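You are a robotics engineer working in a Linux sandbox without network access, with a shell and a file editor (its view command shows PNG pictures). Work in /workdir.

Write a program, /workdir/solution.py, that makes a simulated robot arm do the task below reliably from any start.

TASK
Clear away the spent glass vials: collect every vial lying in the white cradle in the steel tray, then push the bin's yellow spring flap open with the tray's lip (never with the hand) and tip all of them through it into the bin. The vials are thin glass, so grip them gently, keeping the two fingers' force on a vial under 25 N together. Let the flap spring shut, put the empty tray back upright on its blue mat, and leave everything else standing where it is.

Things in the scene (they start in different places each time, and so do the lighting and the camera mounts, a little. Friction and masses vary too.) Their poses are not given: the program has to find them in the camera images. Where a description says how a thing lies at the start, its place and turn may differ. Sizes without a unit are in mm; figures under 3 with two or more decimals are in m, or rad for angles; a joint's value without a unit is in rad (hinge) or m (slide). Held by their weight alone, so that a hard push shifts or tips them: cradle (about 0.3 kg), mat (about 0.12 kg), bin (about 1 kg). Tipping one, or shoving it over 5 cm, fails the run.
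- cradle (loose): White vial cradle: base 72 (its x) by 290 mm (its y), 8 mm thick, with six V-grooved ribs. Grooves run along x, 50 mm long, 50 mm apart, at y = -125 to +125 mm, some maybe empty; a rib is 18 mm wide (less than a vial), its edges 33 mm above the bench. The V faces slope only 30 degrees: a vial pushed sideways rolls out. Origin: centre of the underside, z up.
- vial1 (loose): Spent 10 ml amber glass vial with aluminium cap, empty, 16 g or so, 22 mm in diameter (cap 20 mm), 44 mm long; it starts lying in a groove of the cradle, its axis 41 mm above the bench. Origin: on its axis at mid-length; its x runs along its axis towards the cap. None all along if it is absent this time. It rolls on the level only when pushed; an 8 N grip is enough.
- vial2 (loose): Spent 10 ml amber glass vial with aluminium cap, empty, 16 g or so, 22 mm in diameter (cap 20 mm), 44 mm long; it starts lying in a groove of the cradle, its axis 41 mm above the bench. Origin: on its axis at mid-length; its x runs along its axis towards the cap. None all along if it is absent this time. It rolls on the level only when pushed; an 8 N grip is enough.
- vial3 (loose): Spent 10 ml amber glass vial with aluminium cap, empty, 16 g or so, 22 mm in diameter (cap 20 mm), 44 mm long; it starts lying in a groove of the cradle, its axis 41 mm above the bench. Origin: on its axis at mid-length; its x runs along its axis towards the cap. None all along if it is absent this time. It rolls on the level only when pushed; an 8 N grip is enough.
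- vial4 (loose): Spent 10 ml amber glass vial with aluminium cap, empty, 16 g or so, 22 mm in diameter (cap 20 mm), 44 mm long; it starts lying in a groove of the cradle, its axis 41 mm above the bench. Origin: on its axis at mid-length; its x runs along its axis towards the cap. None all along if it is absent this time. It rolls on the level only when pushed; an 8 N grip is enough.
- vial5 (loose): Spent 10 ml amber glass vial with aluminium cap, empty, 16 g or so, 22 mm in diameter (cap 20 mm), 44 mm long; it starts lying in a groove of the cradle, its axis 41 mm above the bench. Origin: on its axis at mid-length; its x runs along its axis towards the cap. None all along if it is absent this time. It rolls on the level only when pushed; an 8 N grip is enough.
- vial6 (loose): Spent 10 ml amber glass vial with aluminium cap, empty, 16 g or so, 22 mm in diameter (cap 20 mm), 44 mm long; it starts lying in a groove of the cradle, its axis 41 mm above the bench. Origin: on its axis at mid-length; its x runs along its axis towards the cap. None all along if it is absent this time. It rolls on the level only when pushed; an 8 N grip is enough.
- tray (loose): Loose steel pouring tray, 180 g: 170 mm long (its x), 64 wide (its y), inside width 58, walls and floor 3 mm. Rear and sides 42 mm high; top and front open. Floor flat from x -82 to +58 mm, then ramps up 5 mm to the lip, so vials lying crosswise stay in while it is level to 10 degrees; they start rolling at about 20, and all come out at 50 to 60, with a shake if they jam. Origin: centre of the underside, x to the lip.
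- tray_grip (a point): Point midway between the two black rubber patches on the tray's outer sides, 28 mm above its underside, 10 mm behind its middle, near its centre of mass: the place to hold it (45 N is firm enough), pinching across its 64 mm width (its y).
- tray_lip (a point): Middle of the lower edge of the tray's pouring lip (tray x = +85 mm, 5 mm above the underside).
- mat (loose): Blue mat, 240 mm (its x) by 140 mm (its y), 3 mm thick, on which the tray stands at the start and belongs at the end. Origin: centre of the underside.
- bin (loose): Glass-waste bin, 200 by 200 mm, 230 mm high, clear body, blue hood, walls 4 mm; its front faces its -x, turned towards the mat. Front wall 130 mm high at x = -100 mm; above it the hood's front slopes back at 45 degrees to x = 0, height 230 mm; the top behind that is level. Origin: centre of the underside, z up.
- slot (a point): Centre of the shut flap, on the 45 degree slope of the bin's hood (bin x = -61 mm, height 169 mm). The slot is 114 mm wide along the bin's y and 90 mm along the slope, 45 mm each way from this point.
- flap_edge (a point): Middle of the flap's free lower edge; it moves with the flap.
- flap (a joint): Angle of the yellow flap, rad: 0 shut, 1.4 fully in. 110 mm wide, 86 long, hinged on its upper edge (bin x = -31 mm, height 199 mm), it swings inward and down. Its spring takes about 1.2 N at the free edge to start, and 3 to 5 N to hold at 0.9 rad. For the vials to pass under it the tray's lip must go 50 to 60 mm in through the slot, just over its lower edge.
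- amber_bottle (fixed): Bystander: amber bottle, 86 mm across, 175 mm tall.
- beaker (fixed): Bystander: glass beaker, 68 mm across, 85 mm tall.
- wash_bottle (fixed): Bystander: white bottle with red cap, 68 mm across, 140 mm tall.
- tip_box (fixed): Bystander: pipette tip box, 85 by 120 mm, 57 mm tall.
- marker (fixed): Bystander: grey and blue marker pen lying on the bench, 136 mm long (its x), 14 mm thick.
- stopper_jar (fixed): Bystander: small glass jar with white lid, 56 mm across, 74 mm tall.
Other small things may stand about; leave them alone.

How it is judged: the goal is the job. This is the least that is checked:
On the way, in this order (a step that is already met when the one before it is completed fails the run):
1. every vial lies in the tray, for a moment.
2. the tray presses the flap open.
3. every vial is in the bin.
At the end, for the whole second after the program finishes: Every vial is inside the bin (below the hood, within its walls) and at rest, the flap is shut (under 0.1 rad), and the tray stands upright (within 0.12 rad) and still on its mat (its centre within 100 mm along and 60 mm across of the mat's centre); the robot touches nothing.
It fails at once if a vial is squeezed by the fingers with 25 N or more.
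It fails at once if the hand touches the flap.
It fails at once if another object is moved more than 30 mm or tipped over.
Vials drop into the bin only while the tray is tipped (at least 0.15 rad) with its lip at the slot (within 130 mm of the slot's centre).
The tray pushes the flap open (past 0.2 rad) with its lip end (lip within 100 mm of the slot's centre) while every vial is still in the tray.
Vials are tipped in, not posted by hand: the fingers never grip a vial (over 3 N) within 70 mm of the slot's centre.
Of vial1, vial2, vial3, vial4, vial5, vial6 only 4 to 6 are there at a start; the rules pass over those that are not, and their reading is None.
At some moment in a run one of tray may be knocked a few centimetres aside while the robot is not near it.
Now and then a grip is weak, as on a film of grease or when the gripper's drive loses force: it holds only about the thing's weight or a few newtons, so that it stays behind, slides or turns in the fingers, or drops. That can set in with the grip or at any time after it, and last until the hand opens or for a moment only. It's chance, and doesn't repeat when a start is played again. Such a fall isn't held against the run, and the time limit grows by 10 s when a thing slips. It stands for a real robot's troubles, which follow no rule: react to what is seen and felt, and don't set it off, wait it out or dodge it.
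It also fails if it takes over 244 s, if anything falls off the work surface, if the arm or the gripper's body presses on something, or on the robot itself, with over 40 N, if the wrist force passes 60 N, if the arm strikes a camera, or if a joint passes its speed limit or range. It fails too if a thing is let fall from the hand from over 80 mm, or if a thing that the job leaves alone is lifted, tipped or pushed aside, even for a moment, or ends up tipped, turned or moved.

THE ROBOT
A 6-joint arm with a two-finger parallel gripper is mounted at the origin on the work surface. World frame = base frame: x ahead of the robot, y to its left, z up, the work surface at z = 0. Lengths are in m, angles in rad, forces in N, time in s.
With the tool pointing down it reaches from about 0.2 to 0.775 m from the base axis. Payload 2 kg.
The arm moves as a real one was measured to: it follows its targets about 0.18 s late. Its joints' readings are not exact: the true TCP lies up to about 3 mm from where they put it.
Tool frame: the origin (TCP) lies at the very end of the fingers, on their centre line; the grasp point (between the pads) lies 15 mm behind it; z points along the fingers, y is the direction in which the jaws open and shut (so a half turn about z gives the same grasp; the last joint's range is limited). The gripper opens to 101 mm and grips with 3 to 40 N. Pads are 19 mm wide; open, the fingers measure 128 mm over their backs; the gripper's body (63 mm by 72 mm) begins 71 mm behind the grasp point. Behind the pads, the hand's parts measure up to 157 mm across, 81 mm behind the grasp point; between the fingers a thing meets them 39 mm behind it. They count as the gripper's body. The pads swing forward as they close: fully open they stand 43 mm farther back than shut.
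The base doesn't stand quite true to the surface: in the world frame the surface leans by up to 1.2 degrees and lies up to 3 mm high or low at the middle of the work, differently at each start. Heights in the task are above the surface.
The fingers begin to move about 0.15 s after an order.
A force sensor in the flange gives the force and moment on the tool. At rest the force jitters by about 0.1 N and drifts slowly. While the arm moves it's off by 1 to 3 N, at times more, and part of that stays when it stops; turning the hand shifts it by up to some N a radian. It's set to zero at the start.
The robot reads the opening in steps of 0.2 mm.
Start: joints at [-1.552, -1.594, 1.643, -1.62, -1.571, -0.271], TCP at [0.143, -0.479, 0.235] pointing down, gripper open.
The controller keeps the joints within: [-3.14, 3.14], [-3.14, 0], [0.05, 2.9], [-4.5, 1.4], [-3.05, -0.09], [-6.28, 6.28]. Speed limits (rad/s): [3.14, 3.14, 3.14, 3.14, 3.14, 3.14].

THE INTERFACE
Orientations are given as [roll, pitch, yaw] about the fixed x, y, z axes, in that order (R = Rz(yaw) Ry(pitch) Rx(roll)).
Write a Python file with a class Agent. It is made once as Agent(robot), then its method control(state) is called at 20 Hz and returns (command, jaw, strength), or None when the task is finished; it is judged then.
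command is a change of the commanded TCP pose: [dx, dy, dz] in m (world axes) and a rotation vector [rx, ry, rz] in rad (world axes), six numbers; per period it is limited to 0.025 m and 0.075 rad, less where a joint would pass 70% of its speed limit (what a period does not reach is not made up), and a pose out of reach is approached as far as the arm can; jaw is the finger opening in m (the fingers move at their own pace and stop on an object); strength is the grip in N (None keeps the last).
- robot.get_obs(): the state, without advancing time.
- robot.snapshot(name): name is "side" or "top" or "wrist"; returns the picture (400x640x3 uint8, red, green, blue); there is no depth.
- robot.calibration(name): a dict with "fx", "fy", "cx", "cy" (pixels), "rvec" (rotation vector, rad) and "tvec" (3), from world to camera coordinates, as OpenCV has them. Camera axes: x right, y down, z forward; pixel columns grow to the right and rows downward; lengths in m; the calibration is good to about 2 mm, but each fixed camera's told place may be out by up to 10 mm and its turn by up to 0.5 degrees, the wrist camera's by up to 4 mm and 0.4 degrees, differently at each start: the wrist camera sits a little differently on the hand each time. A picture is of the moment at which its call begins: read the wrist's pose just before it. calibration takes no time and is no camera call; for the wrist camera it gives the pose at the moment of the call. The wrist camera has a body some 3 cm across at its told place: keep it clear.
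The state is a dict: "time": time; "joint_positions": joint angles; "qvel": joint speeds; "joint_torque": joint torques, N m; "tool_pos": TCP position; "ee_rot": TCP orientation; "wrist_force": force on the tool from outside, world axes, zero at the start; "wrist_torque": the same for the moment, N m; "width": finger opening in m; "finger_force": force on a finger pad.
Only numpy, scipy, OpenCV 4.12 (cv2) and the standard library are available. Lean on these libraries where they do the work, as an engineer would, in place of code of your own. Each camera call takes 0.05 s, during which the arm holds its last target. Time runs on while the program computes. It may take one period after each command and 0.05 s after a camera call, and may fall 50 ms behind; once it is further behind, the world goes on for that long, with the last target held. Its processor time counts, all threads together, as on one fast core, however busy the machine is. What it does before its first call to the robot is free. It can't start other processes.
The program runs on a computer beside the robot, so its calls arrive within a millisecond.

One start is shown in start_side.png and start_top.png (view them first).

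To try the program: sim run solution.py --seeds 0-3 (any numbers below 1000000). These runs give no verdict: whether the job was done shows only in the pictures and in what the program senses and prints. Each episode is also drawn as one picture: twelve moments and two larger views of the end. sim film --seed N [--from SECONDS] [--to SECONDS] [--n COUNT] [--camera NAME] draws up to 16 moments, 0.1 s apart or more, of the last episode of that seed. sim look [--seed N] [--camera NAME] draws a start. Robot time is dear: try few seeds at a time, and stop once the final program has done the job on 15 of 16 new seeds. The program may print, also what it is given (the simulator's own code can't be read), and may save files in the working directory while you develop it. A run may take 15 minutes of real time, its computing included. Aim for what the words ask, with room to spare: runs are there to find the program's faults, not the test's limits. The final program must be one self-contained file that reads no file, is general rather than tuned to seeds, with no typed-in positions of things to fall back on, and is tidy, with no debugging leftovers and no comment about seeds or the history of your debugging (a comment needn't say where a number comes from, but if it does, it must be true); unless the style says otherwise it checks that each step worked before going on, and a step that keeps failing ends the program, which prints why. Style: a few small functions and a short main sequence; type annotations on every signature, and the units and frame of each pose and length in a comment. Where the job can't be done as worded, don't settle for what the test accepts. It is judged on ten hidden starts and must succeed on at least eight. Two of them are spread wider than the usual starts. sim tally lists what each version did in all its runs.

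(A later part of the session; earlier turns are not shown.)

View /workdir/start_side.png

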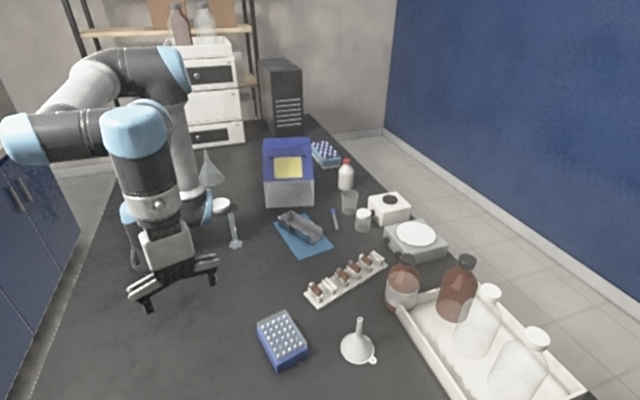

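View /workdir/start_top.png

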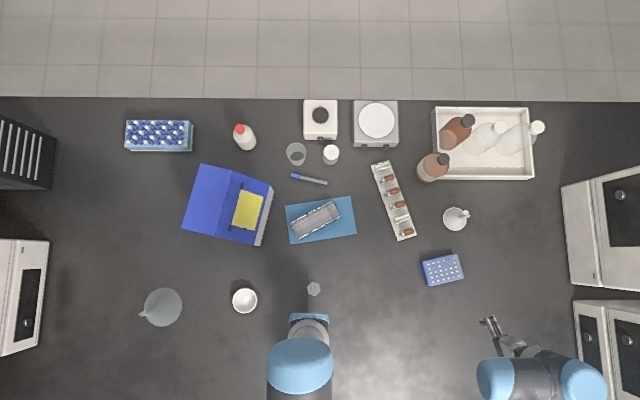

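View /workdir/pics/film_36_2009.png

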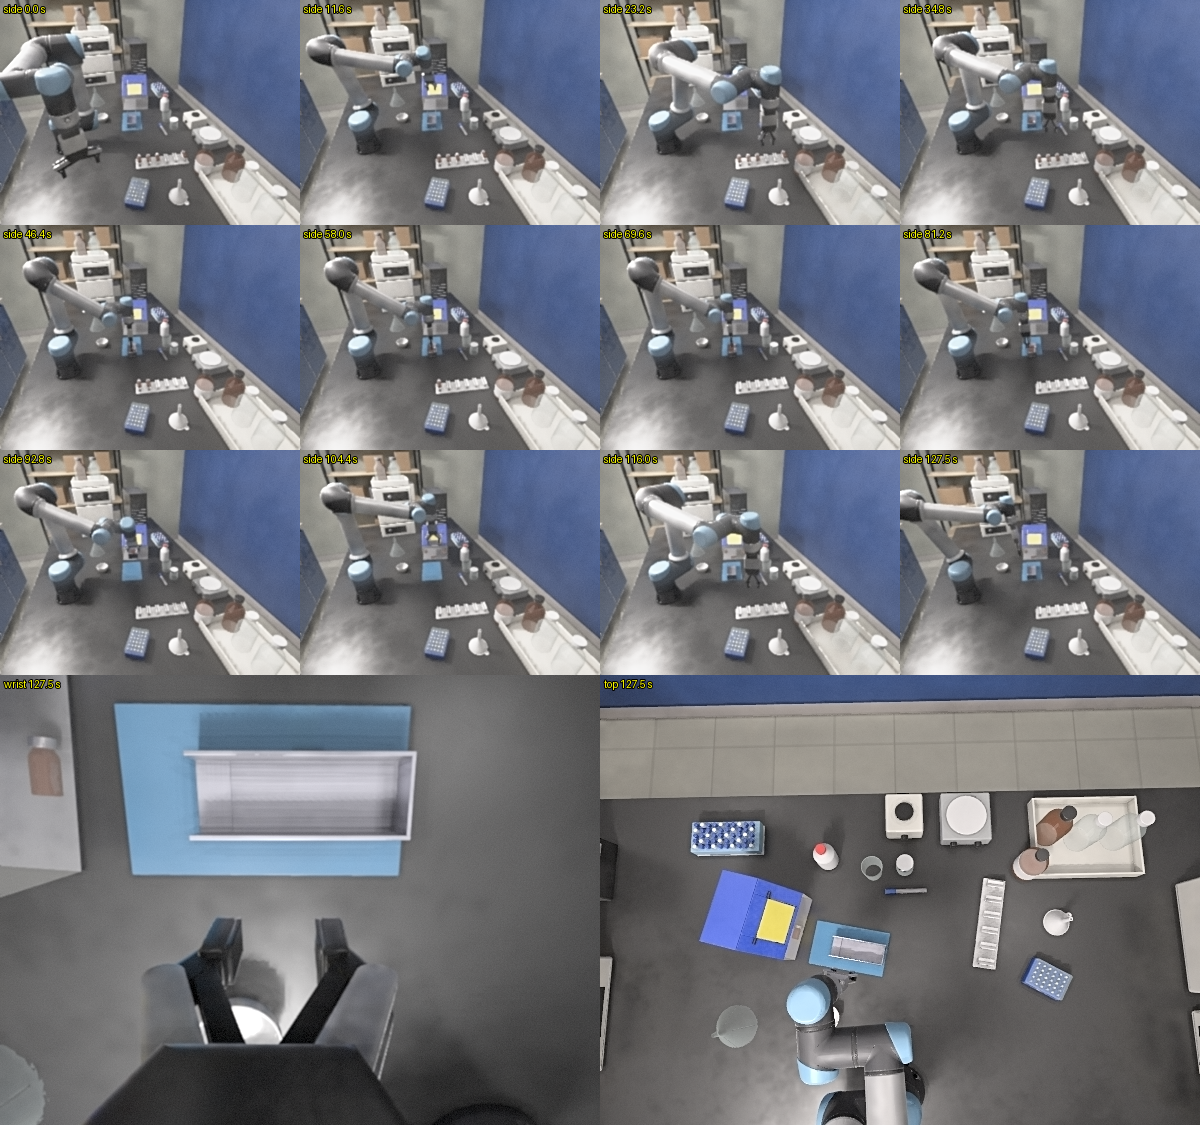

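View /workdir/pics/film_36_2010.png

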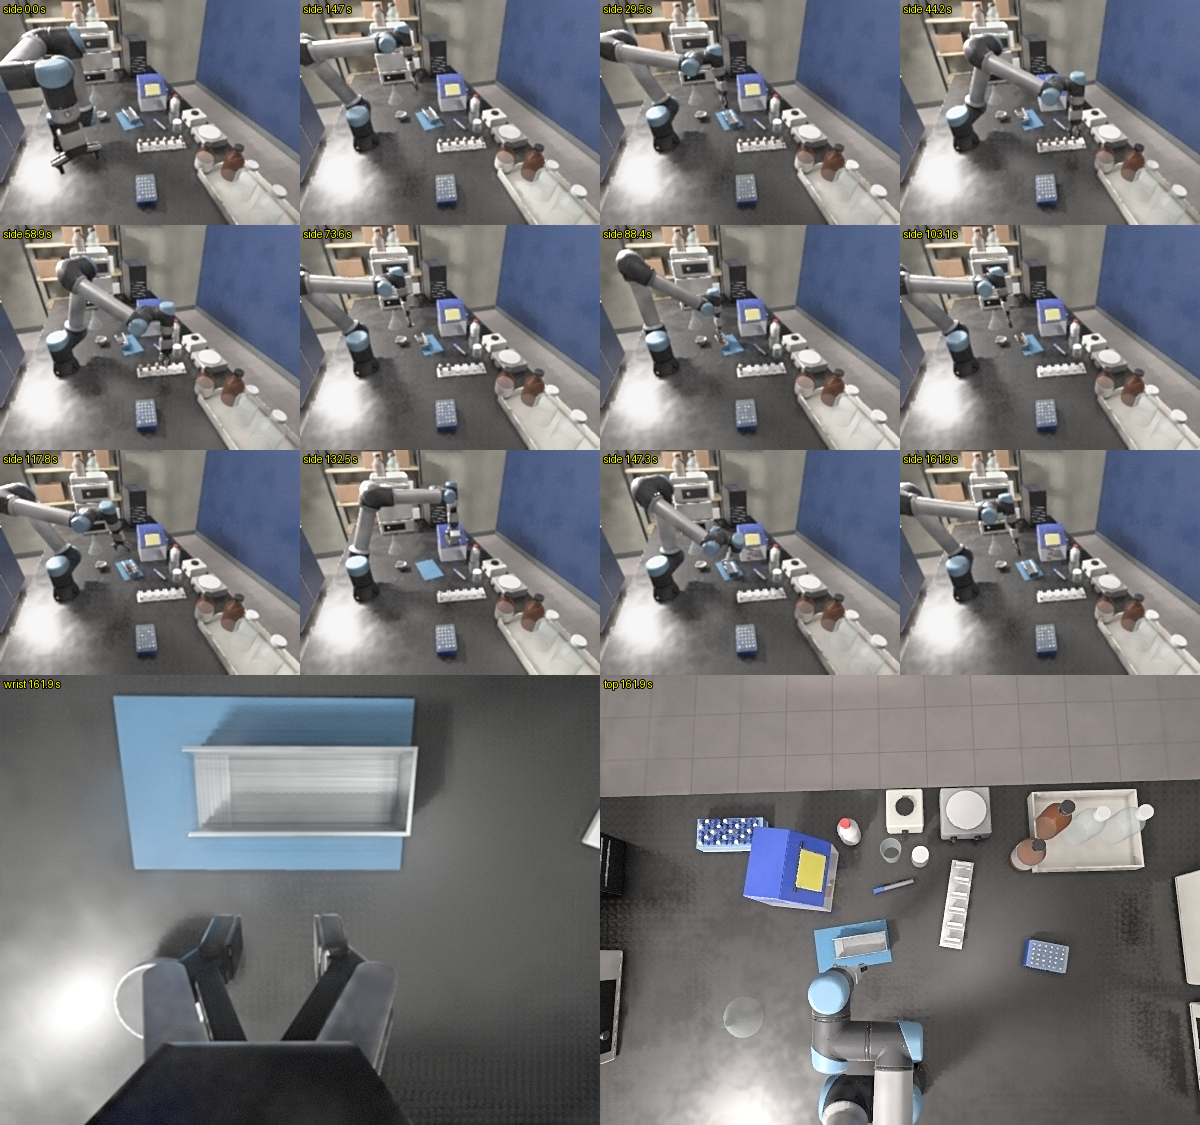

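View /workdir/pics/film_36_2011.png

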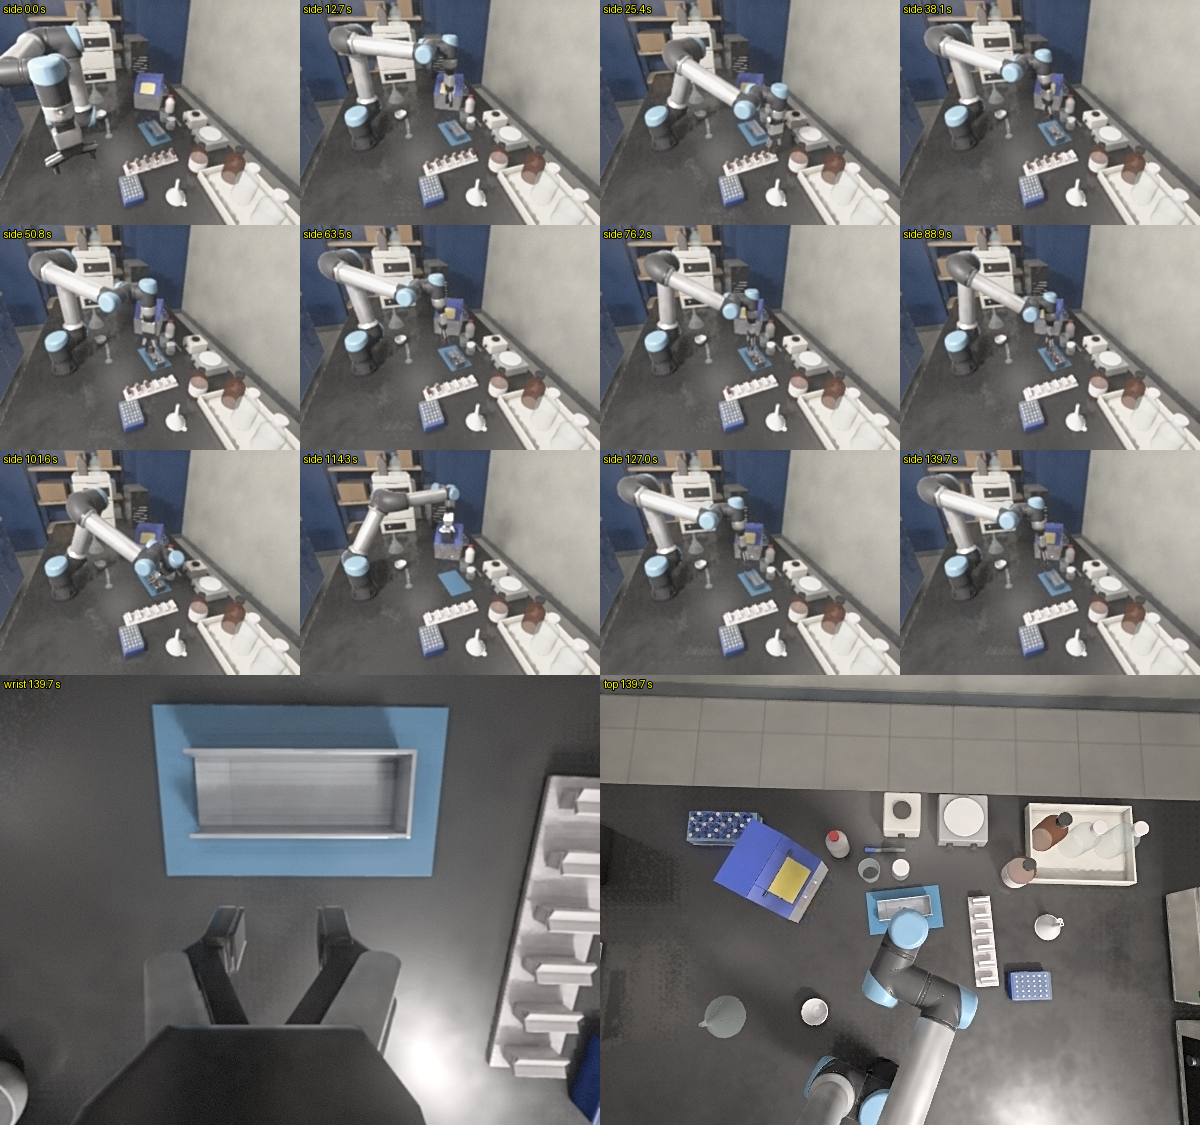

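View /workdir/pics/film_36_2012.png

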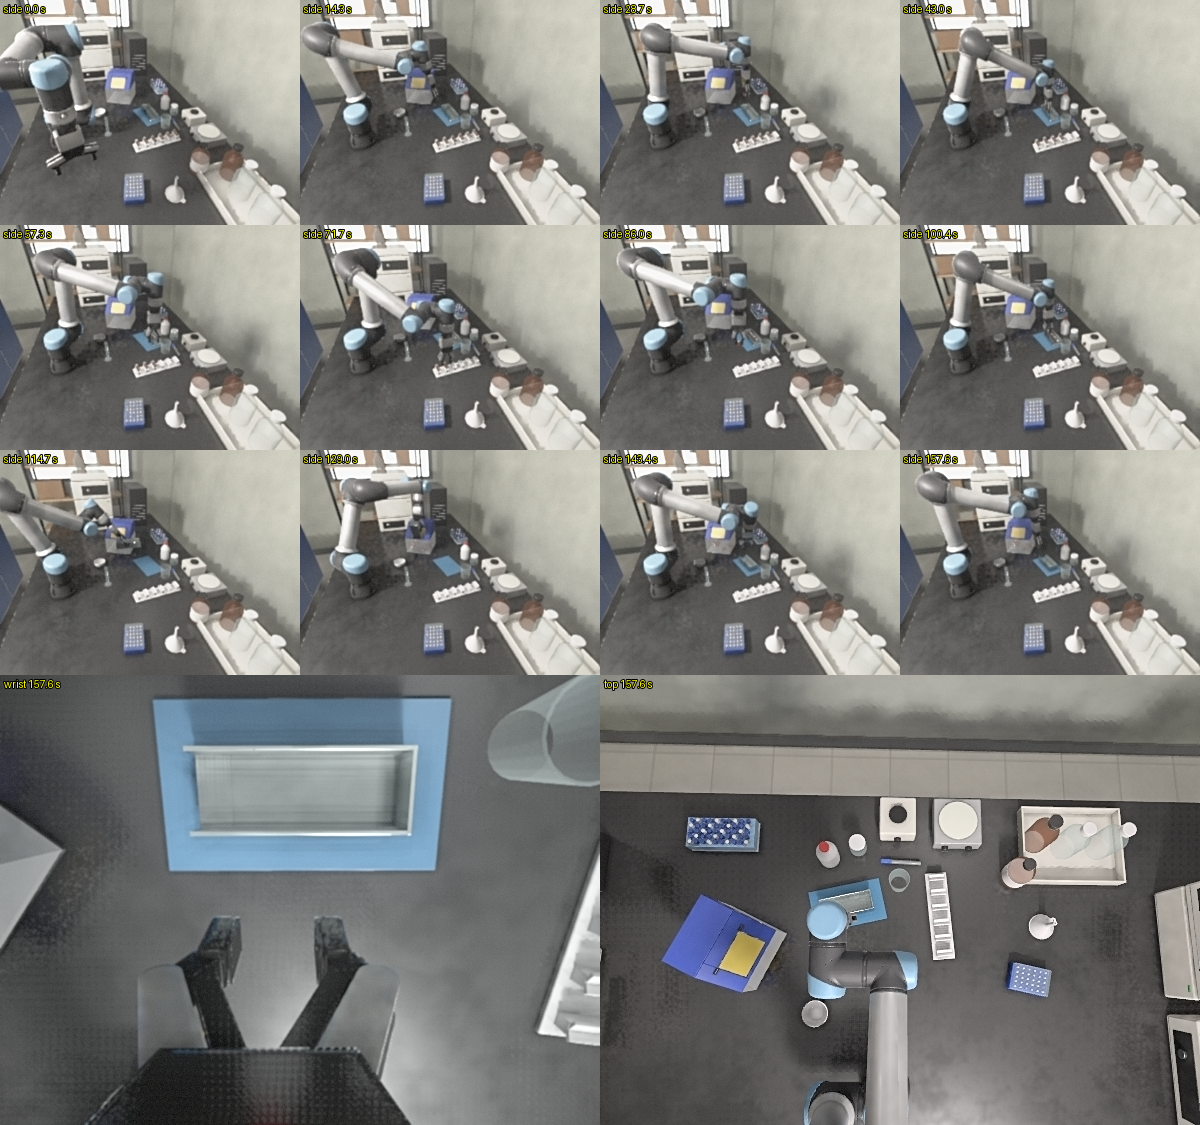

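```bash
cd /workdir && sim run solution.py --seeds 2013-2016; sim tally | tail -1
```

```text
seed 2013: ran (132.09 s, 2.34 s of it while the program computed)
  peaks (forces smoothed over 0.04 s; joint_speed as a share of its limit): {'wrist_N': 16.31, 'joint_speed': 0.61}
  printed:
    The tray is empty on its mat, the flap is shut and no vial is left in sight.
seed 2014: ran (133.74 s, 2.19 s of it while the program computed)
  peaks (forces smoothed over 0.04 s; joint_speed as a share of its limit): {'wrist_N': 14.37, 'joint_speed': 0.47}
  printed:
    The tray is empty on its mat, the flap is shut and no vial is left in sight.
seed 2015: ran (117.4 s, 1.65 s of it while the program computed)
  peaks (forces smoothed over 0.04 s; joint_speed as a share of its limit): {'wrist_N': 12.44, 'joint_speed': 0.49}
  printed:
    The tray is empty on its mat, the flap is shut and no vial is left in sight.
seed 2016: ran (138.53 s, 2.23 s of it while the program computed)
  peaks (forces smoothed over 0.04 s; joint_speed as a share of its limit): {'wrist_N': 11.07, 'joint_speed': 0.5}
  printed:
    The tray is empty on its mat, the flap is shut and no vial is left in sight.
seed 2013 drawn, picture: /workdir/pics/film_40_2013.png
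seed 2014 drawn, picture: /workdir/pics/film_40_2014.png
seed 2015 drawn, picture: /workdir/pics/film_40_2015.png
seed 2016 drawn, picture: /workdir/pics/film_40_2016.png
4 run
version 13, solution.py as it stands: 16 runs, on seeds 2001-2016; peak wrist force 24 N, highest fall 92 mm, largest shift of a thing to be left alone 0 mm
```

View /workdir/pics/film_40_2013.png

View /workdir/pics/film_40_2014.png

View /workdir/pics/film_40_2015.png

View /workdir/pics/film_40_2016.png

```bash
cd /workdir && sim film --seed 2002 --from 88 --to 124 --n 16 --camera wrist; sim film --seed 2006 --from 106 --to 142 --n 16 --camera wrist; grep -nE "open\(|seed|pickle|print\(" solution.py; wc -l solution.py
```

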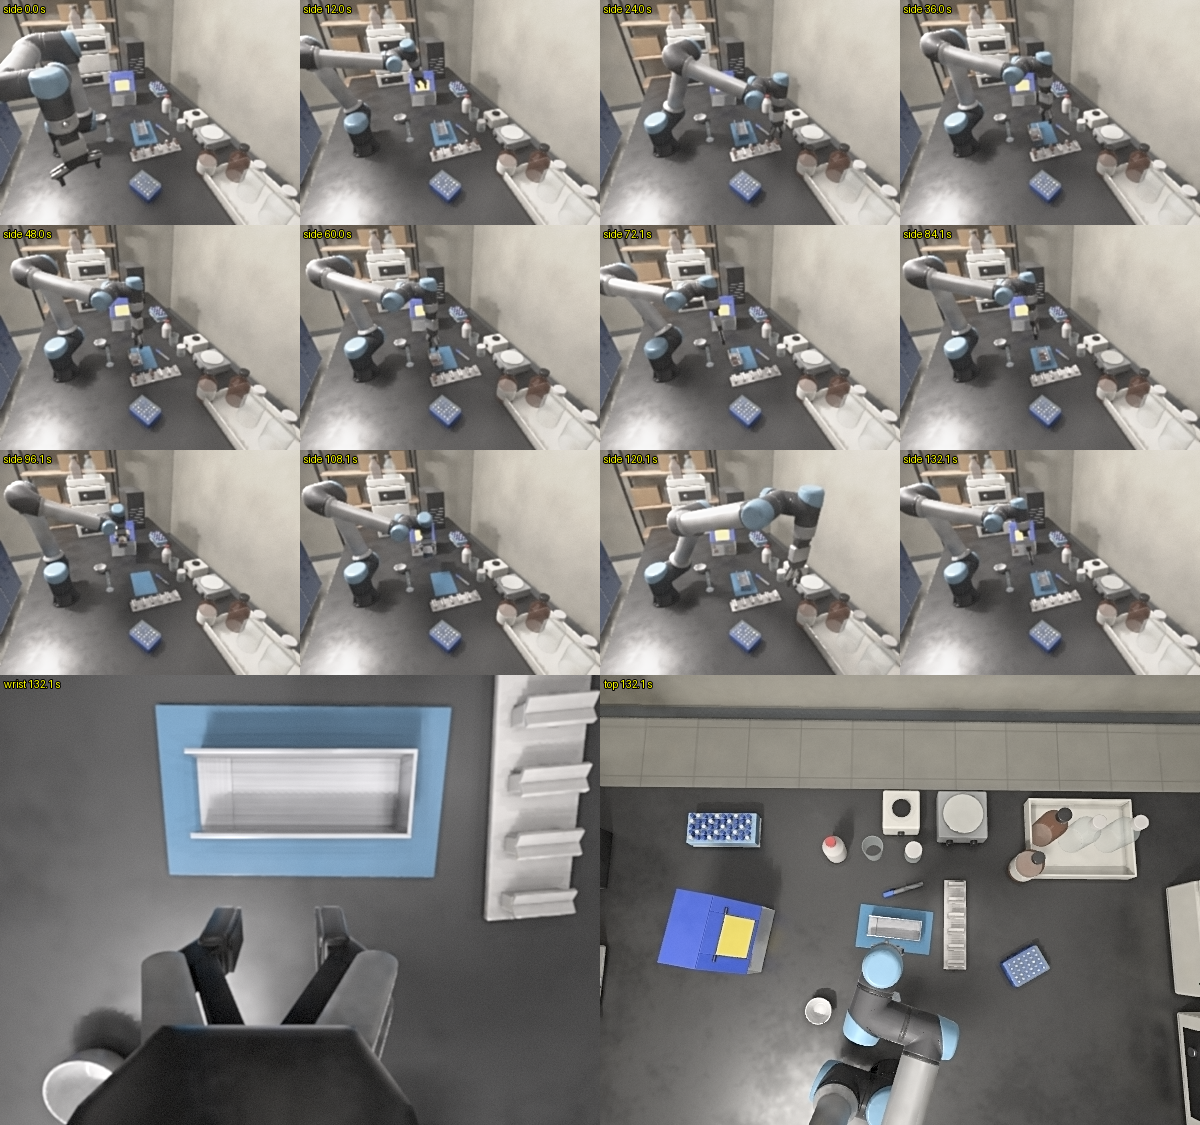

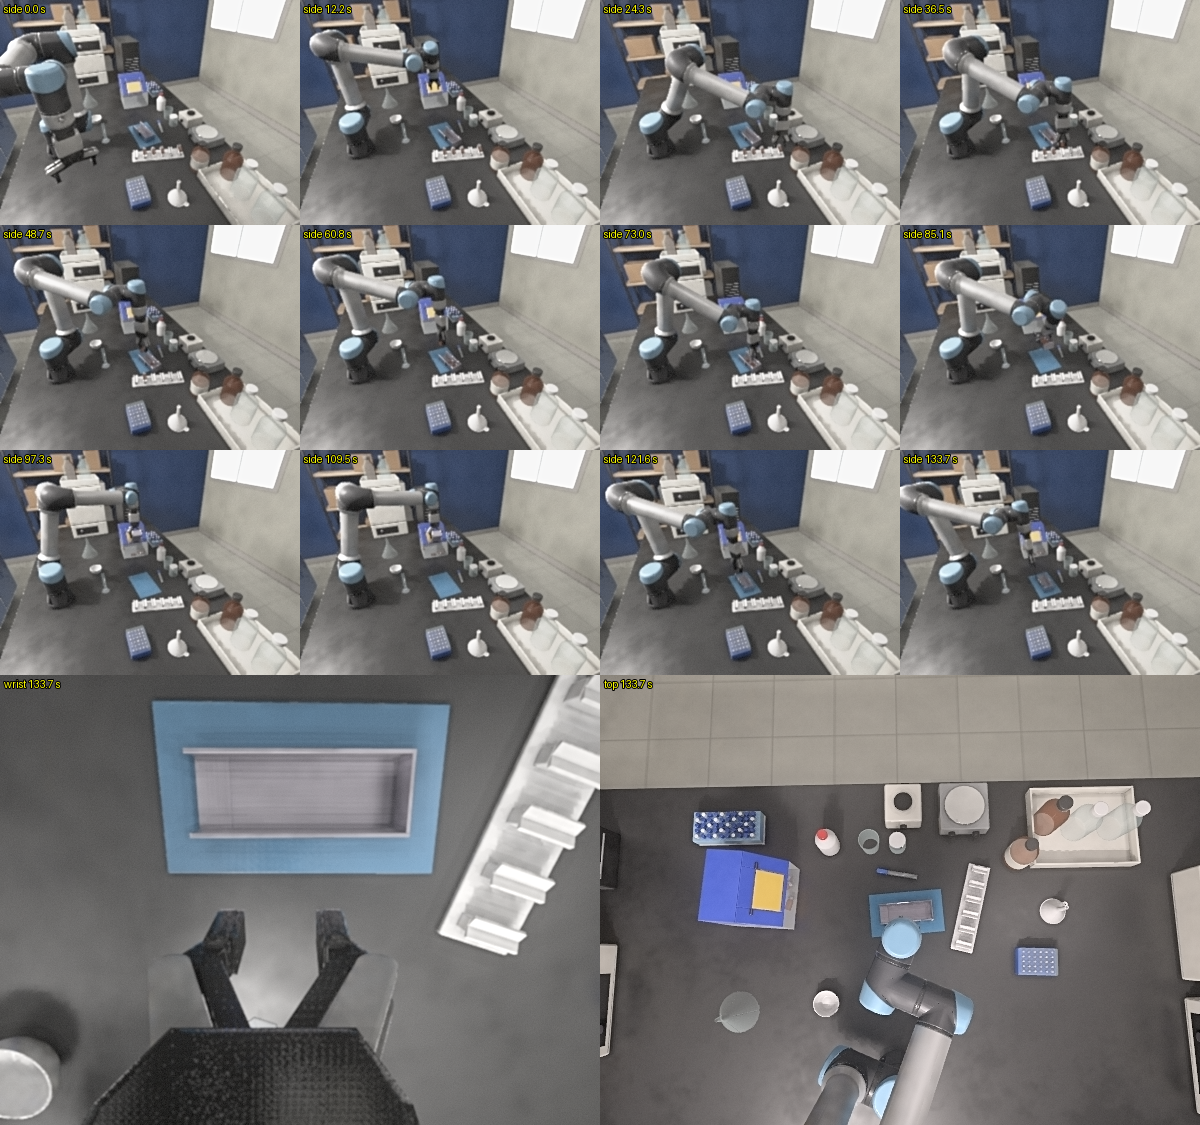

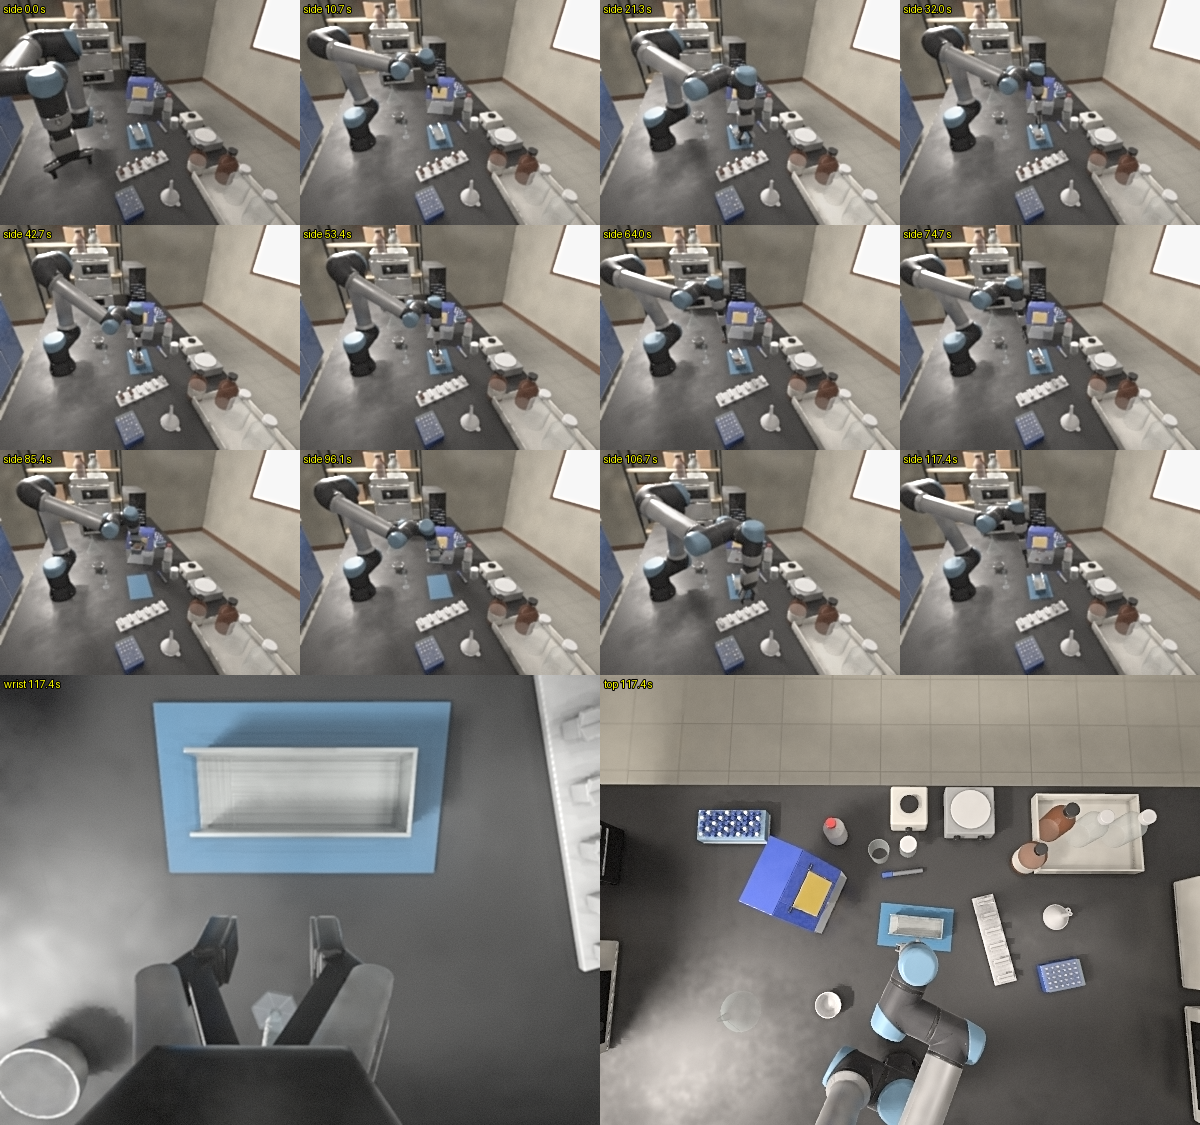

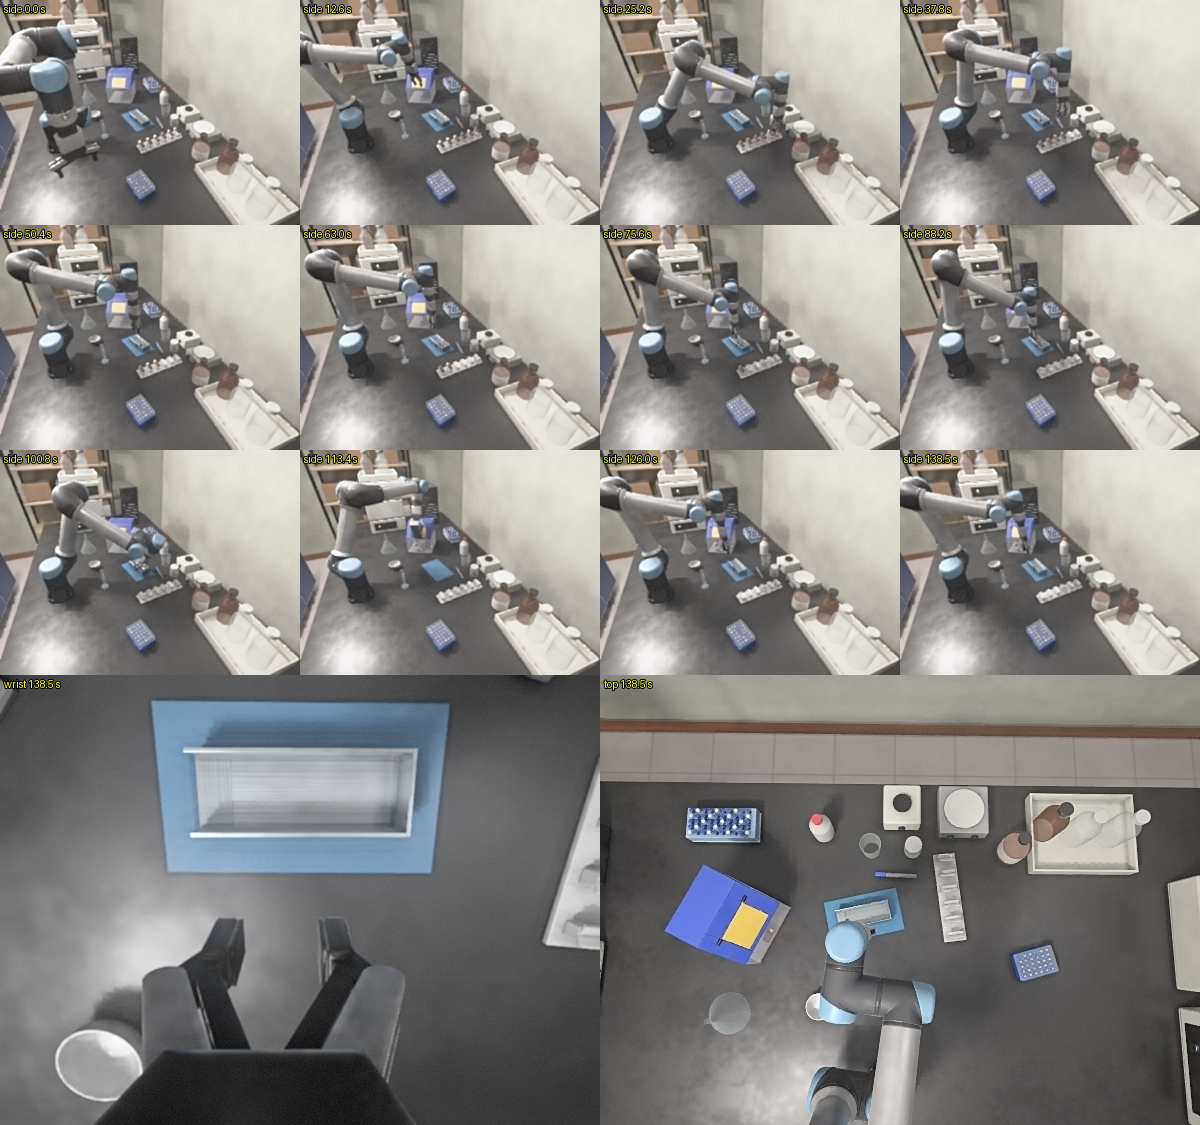

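```text
picture: /workdir/pics/part_9_2002.png
picture: /workdir/pics/part_10_2006.png
320:            middles, part = kmeans2(spots, int(max(size + 0.3, 1)), minit="++", seed=0)
823:            print(f"Putting the tray down: {reason}.")
830:        print(f"Lost the tray: {reason}.")
878:            print(f"Could not slide the tray: {reason}.")
989:            print(f"Missed a vial: {reason}.")
1008:        print(f"Only {scene.load.count} of {scene.vials} vials show in the tray, and none elsewhere.")
1013:            print("The tray is empty on its mat, the flap is shut and no vial is left in sight.")
1034:            print(f"Stopped: {reason}")
1036 solution.py
```

```bash
cd /workdir && sim film --seed 2014 --from 88 --to 115 --n 16 --camera wrist
```

View /workdir/pics/part_9_2002.png

View /workdir/pics/part_10_2006.png

```text
picture: /workdir/pics/part_11_2014.png
```

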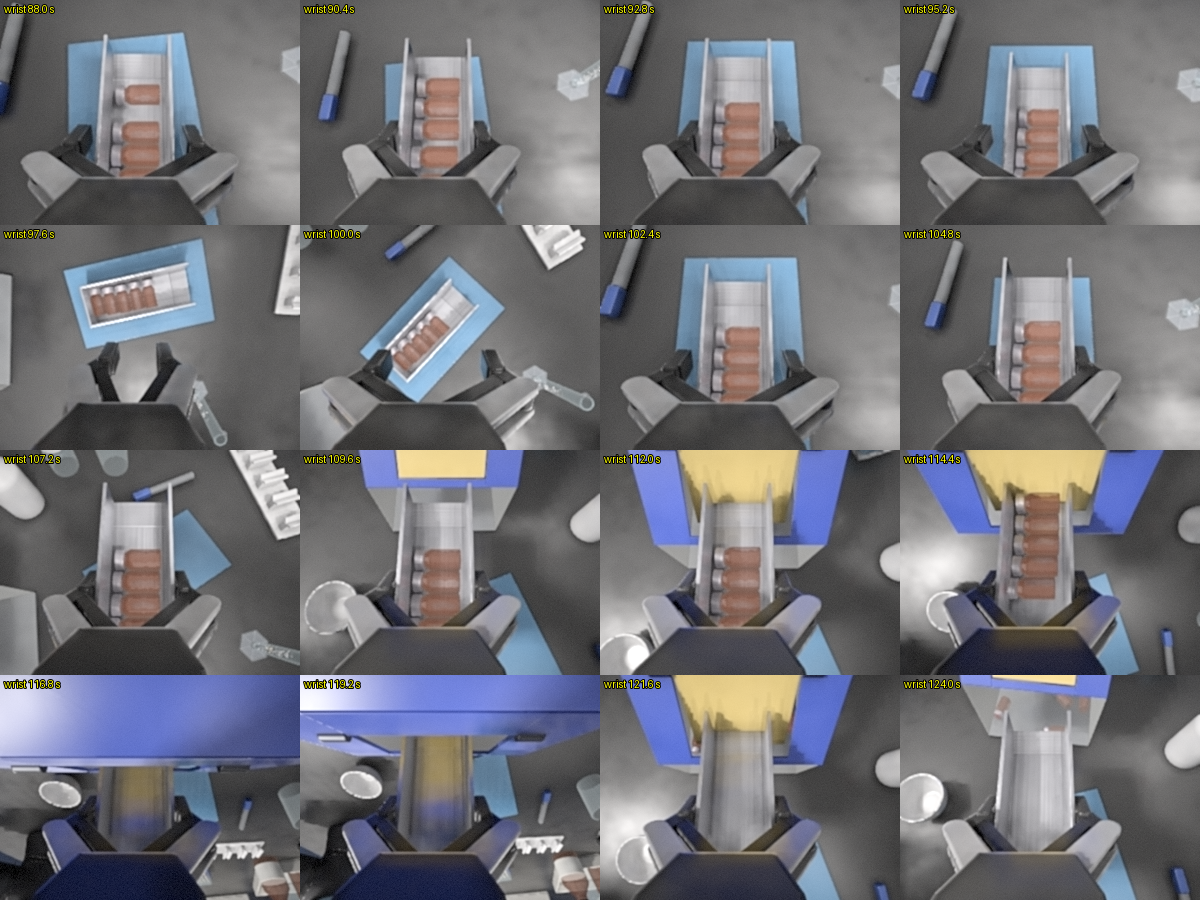

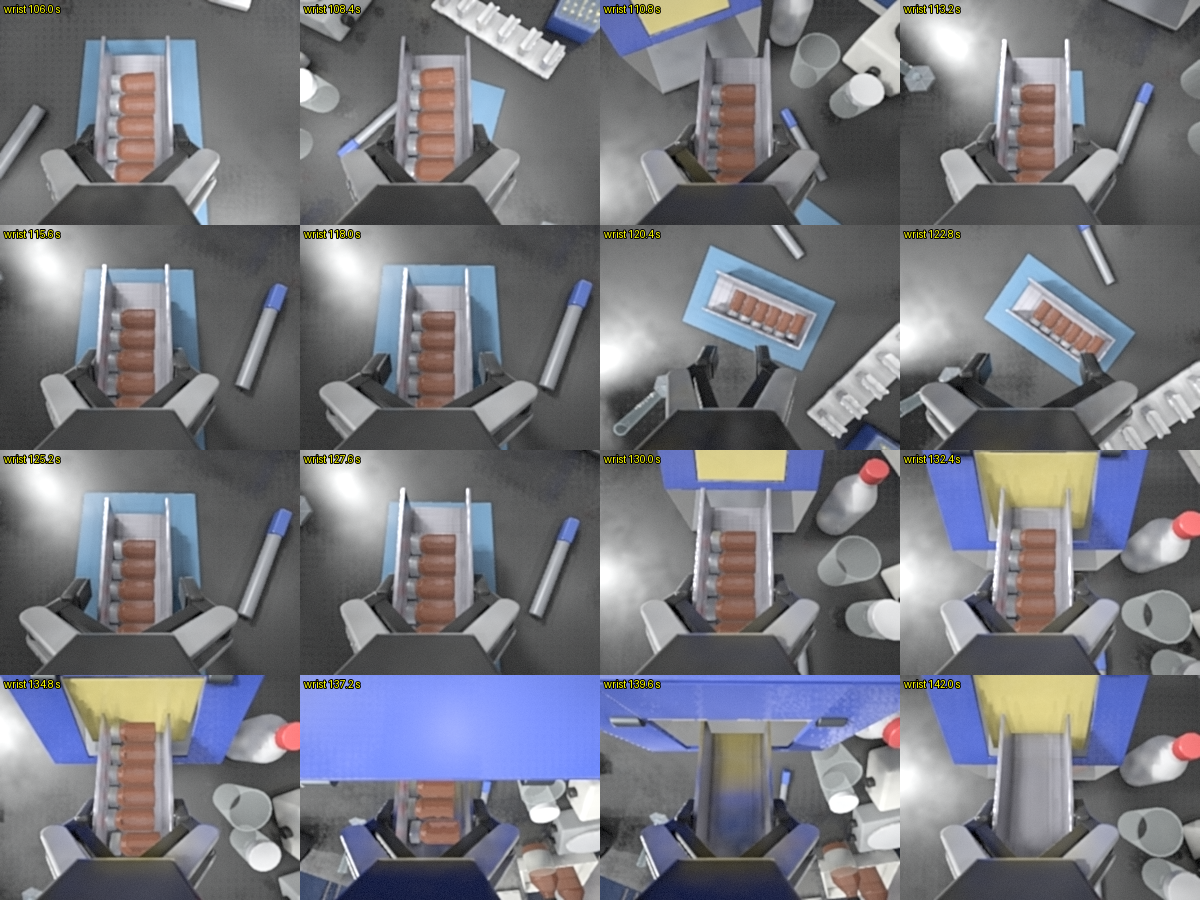

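View /workdir/pics/part_11_2014.png

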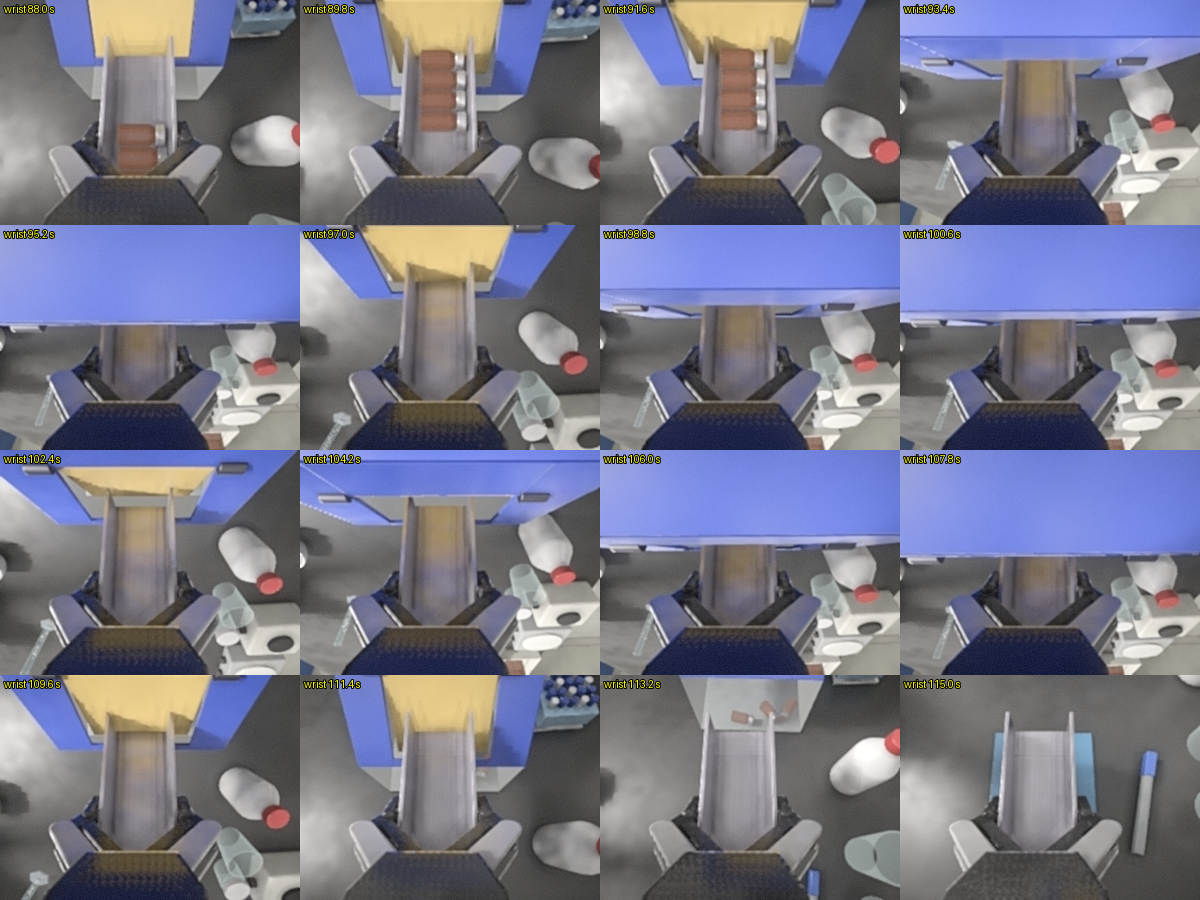

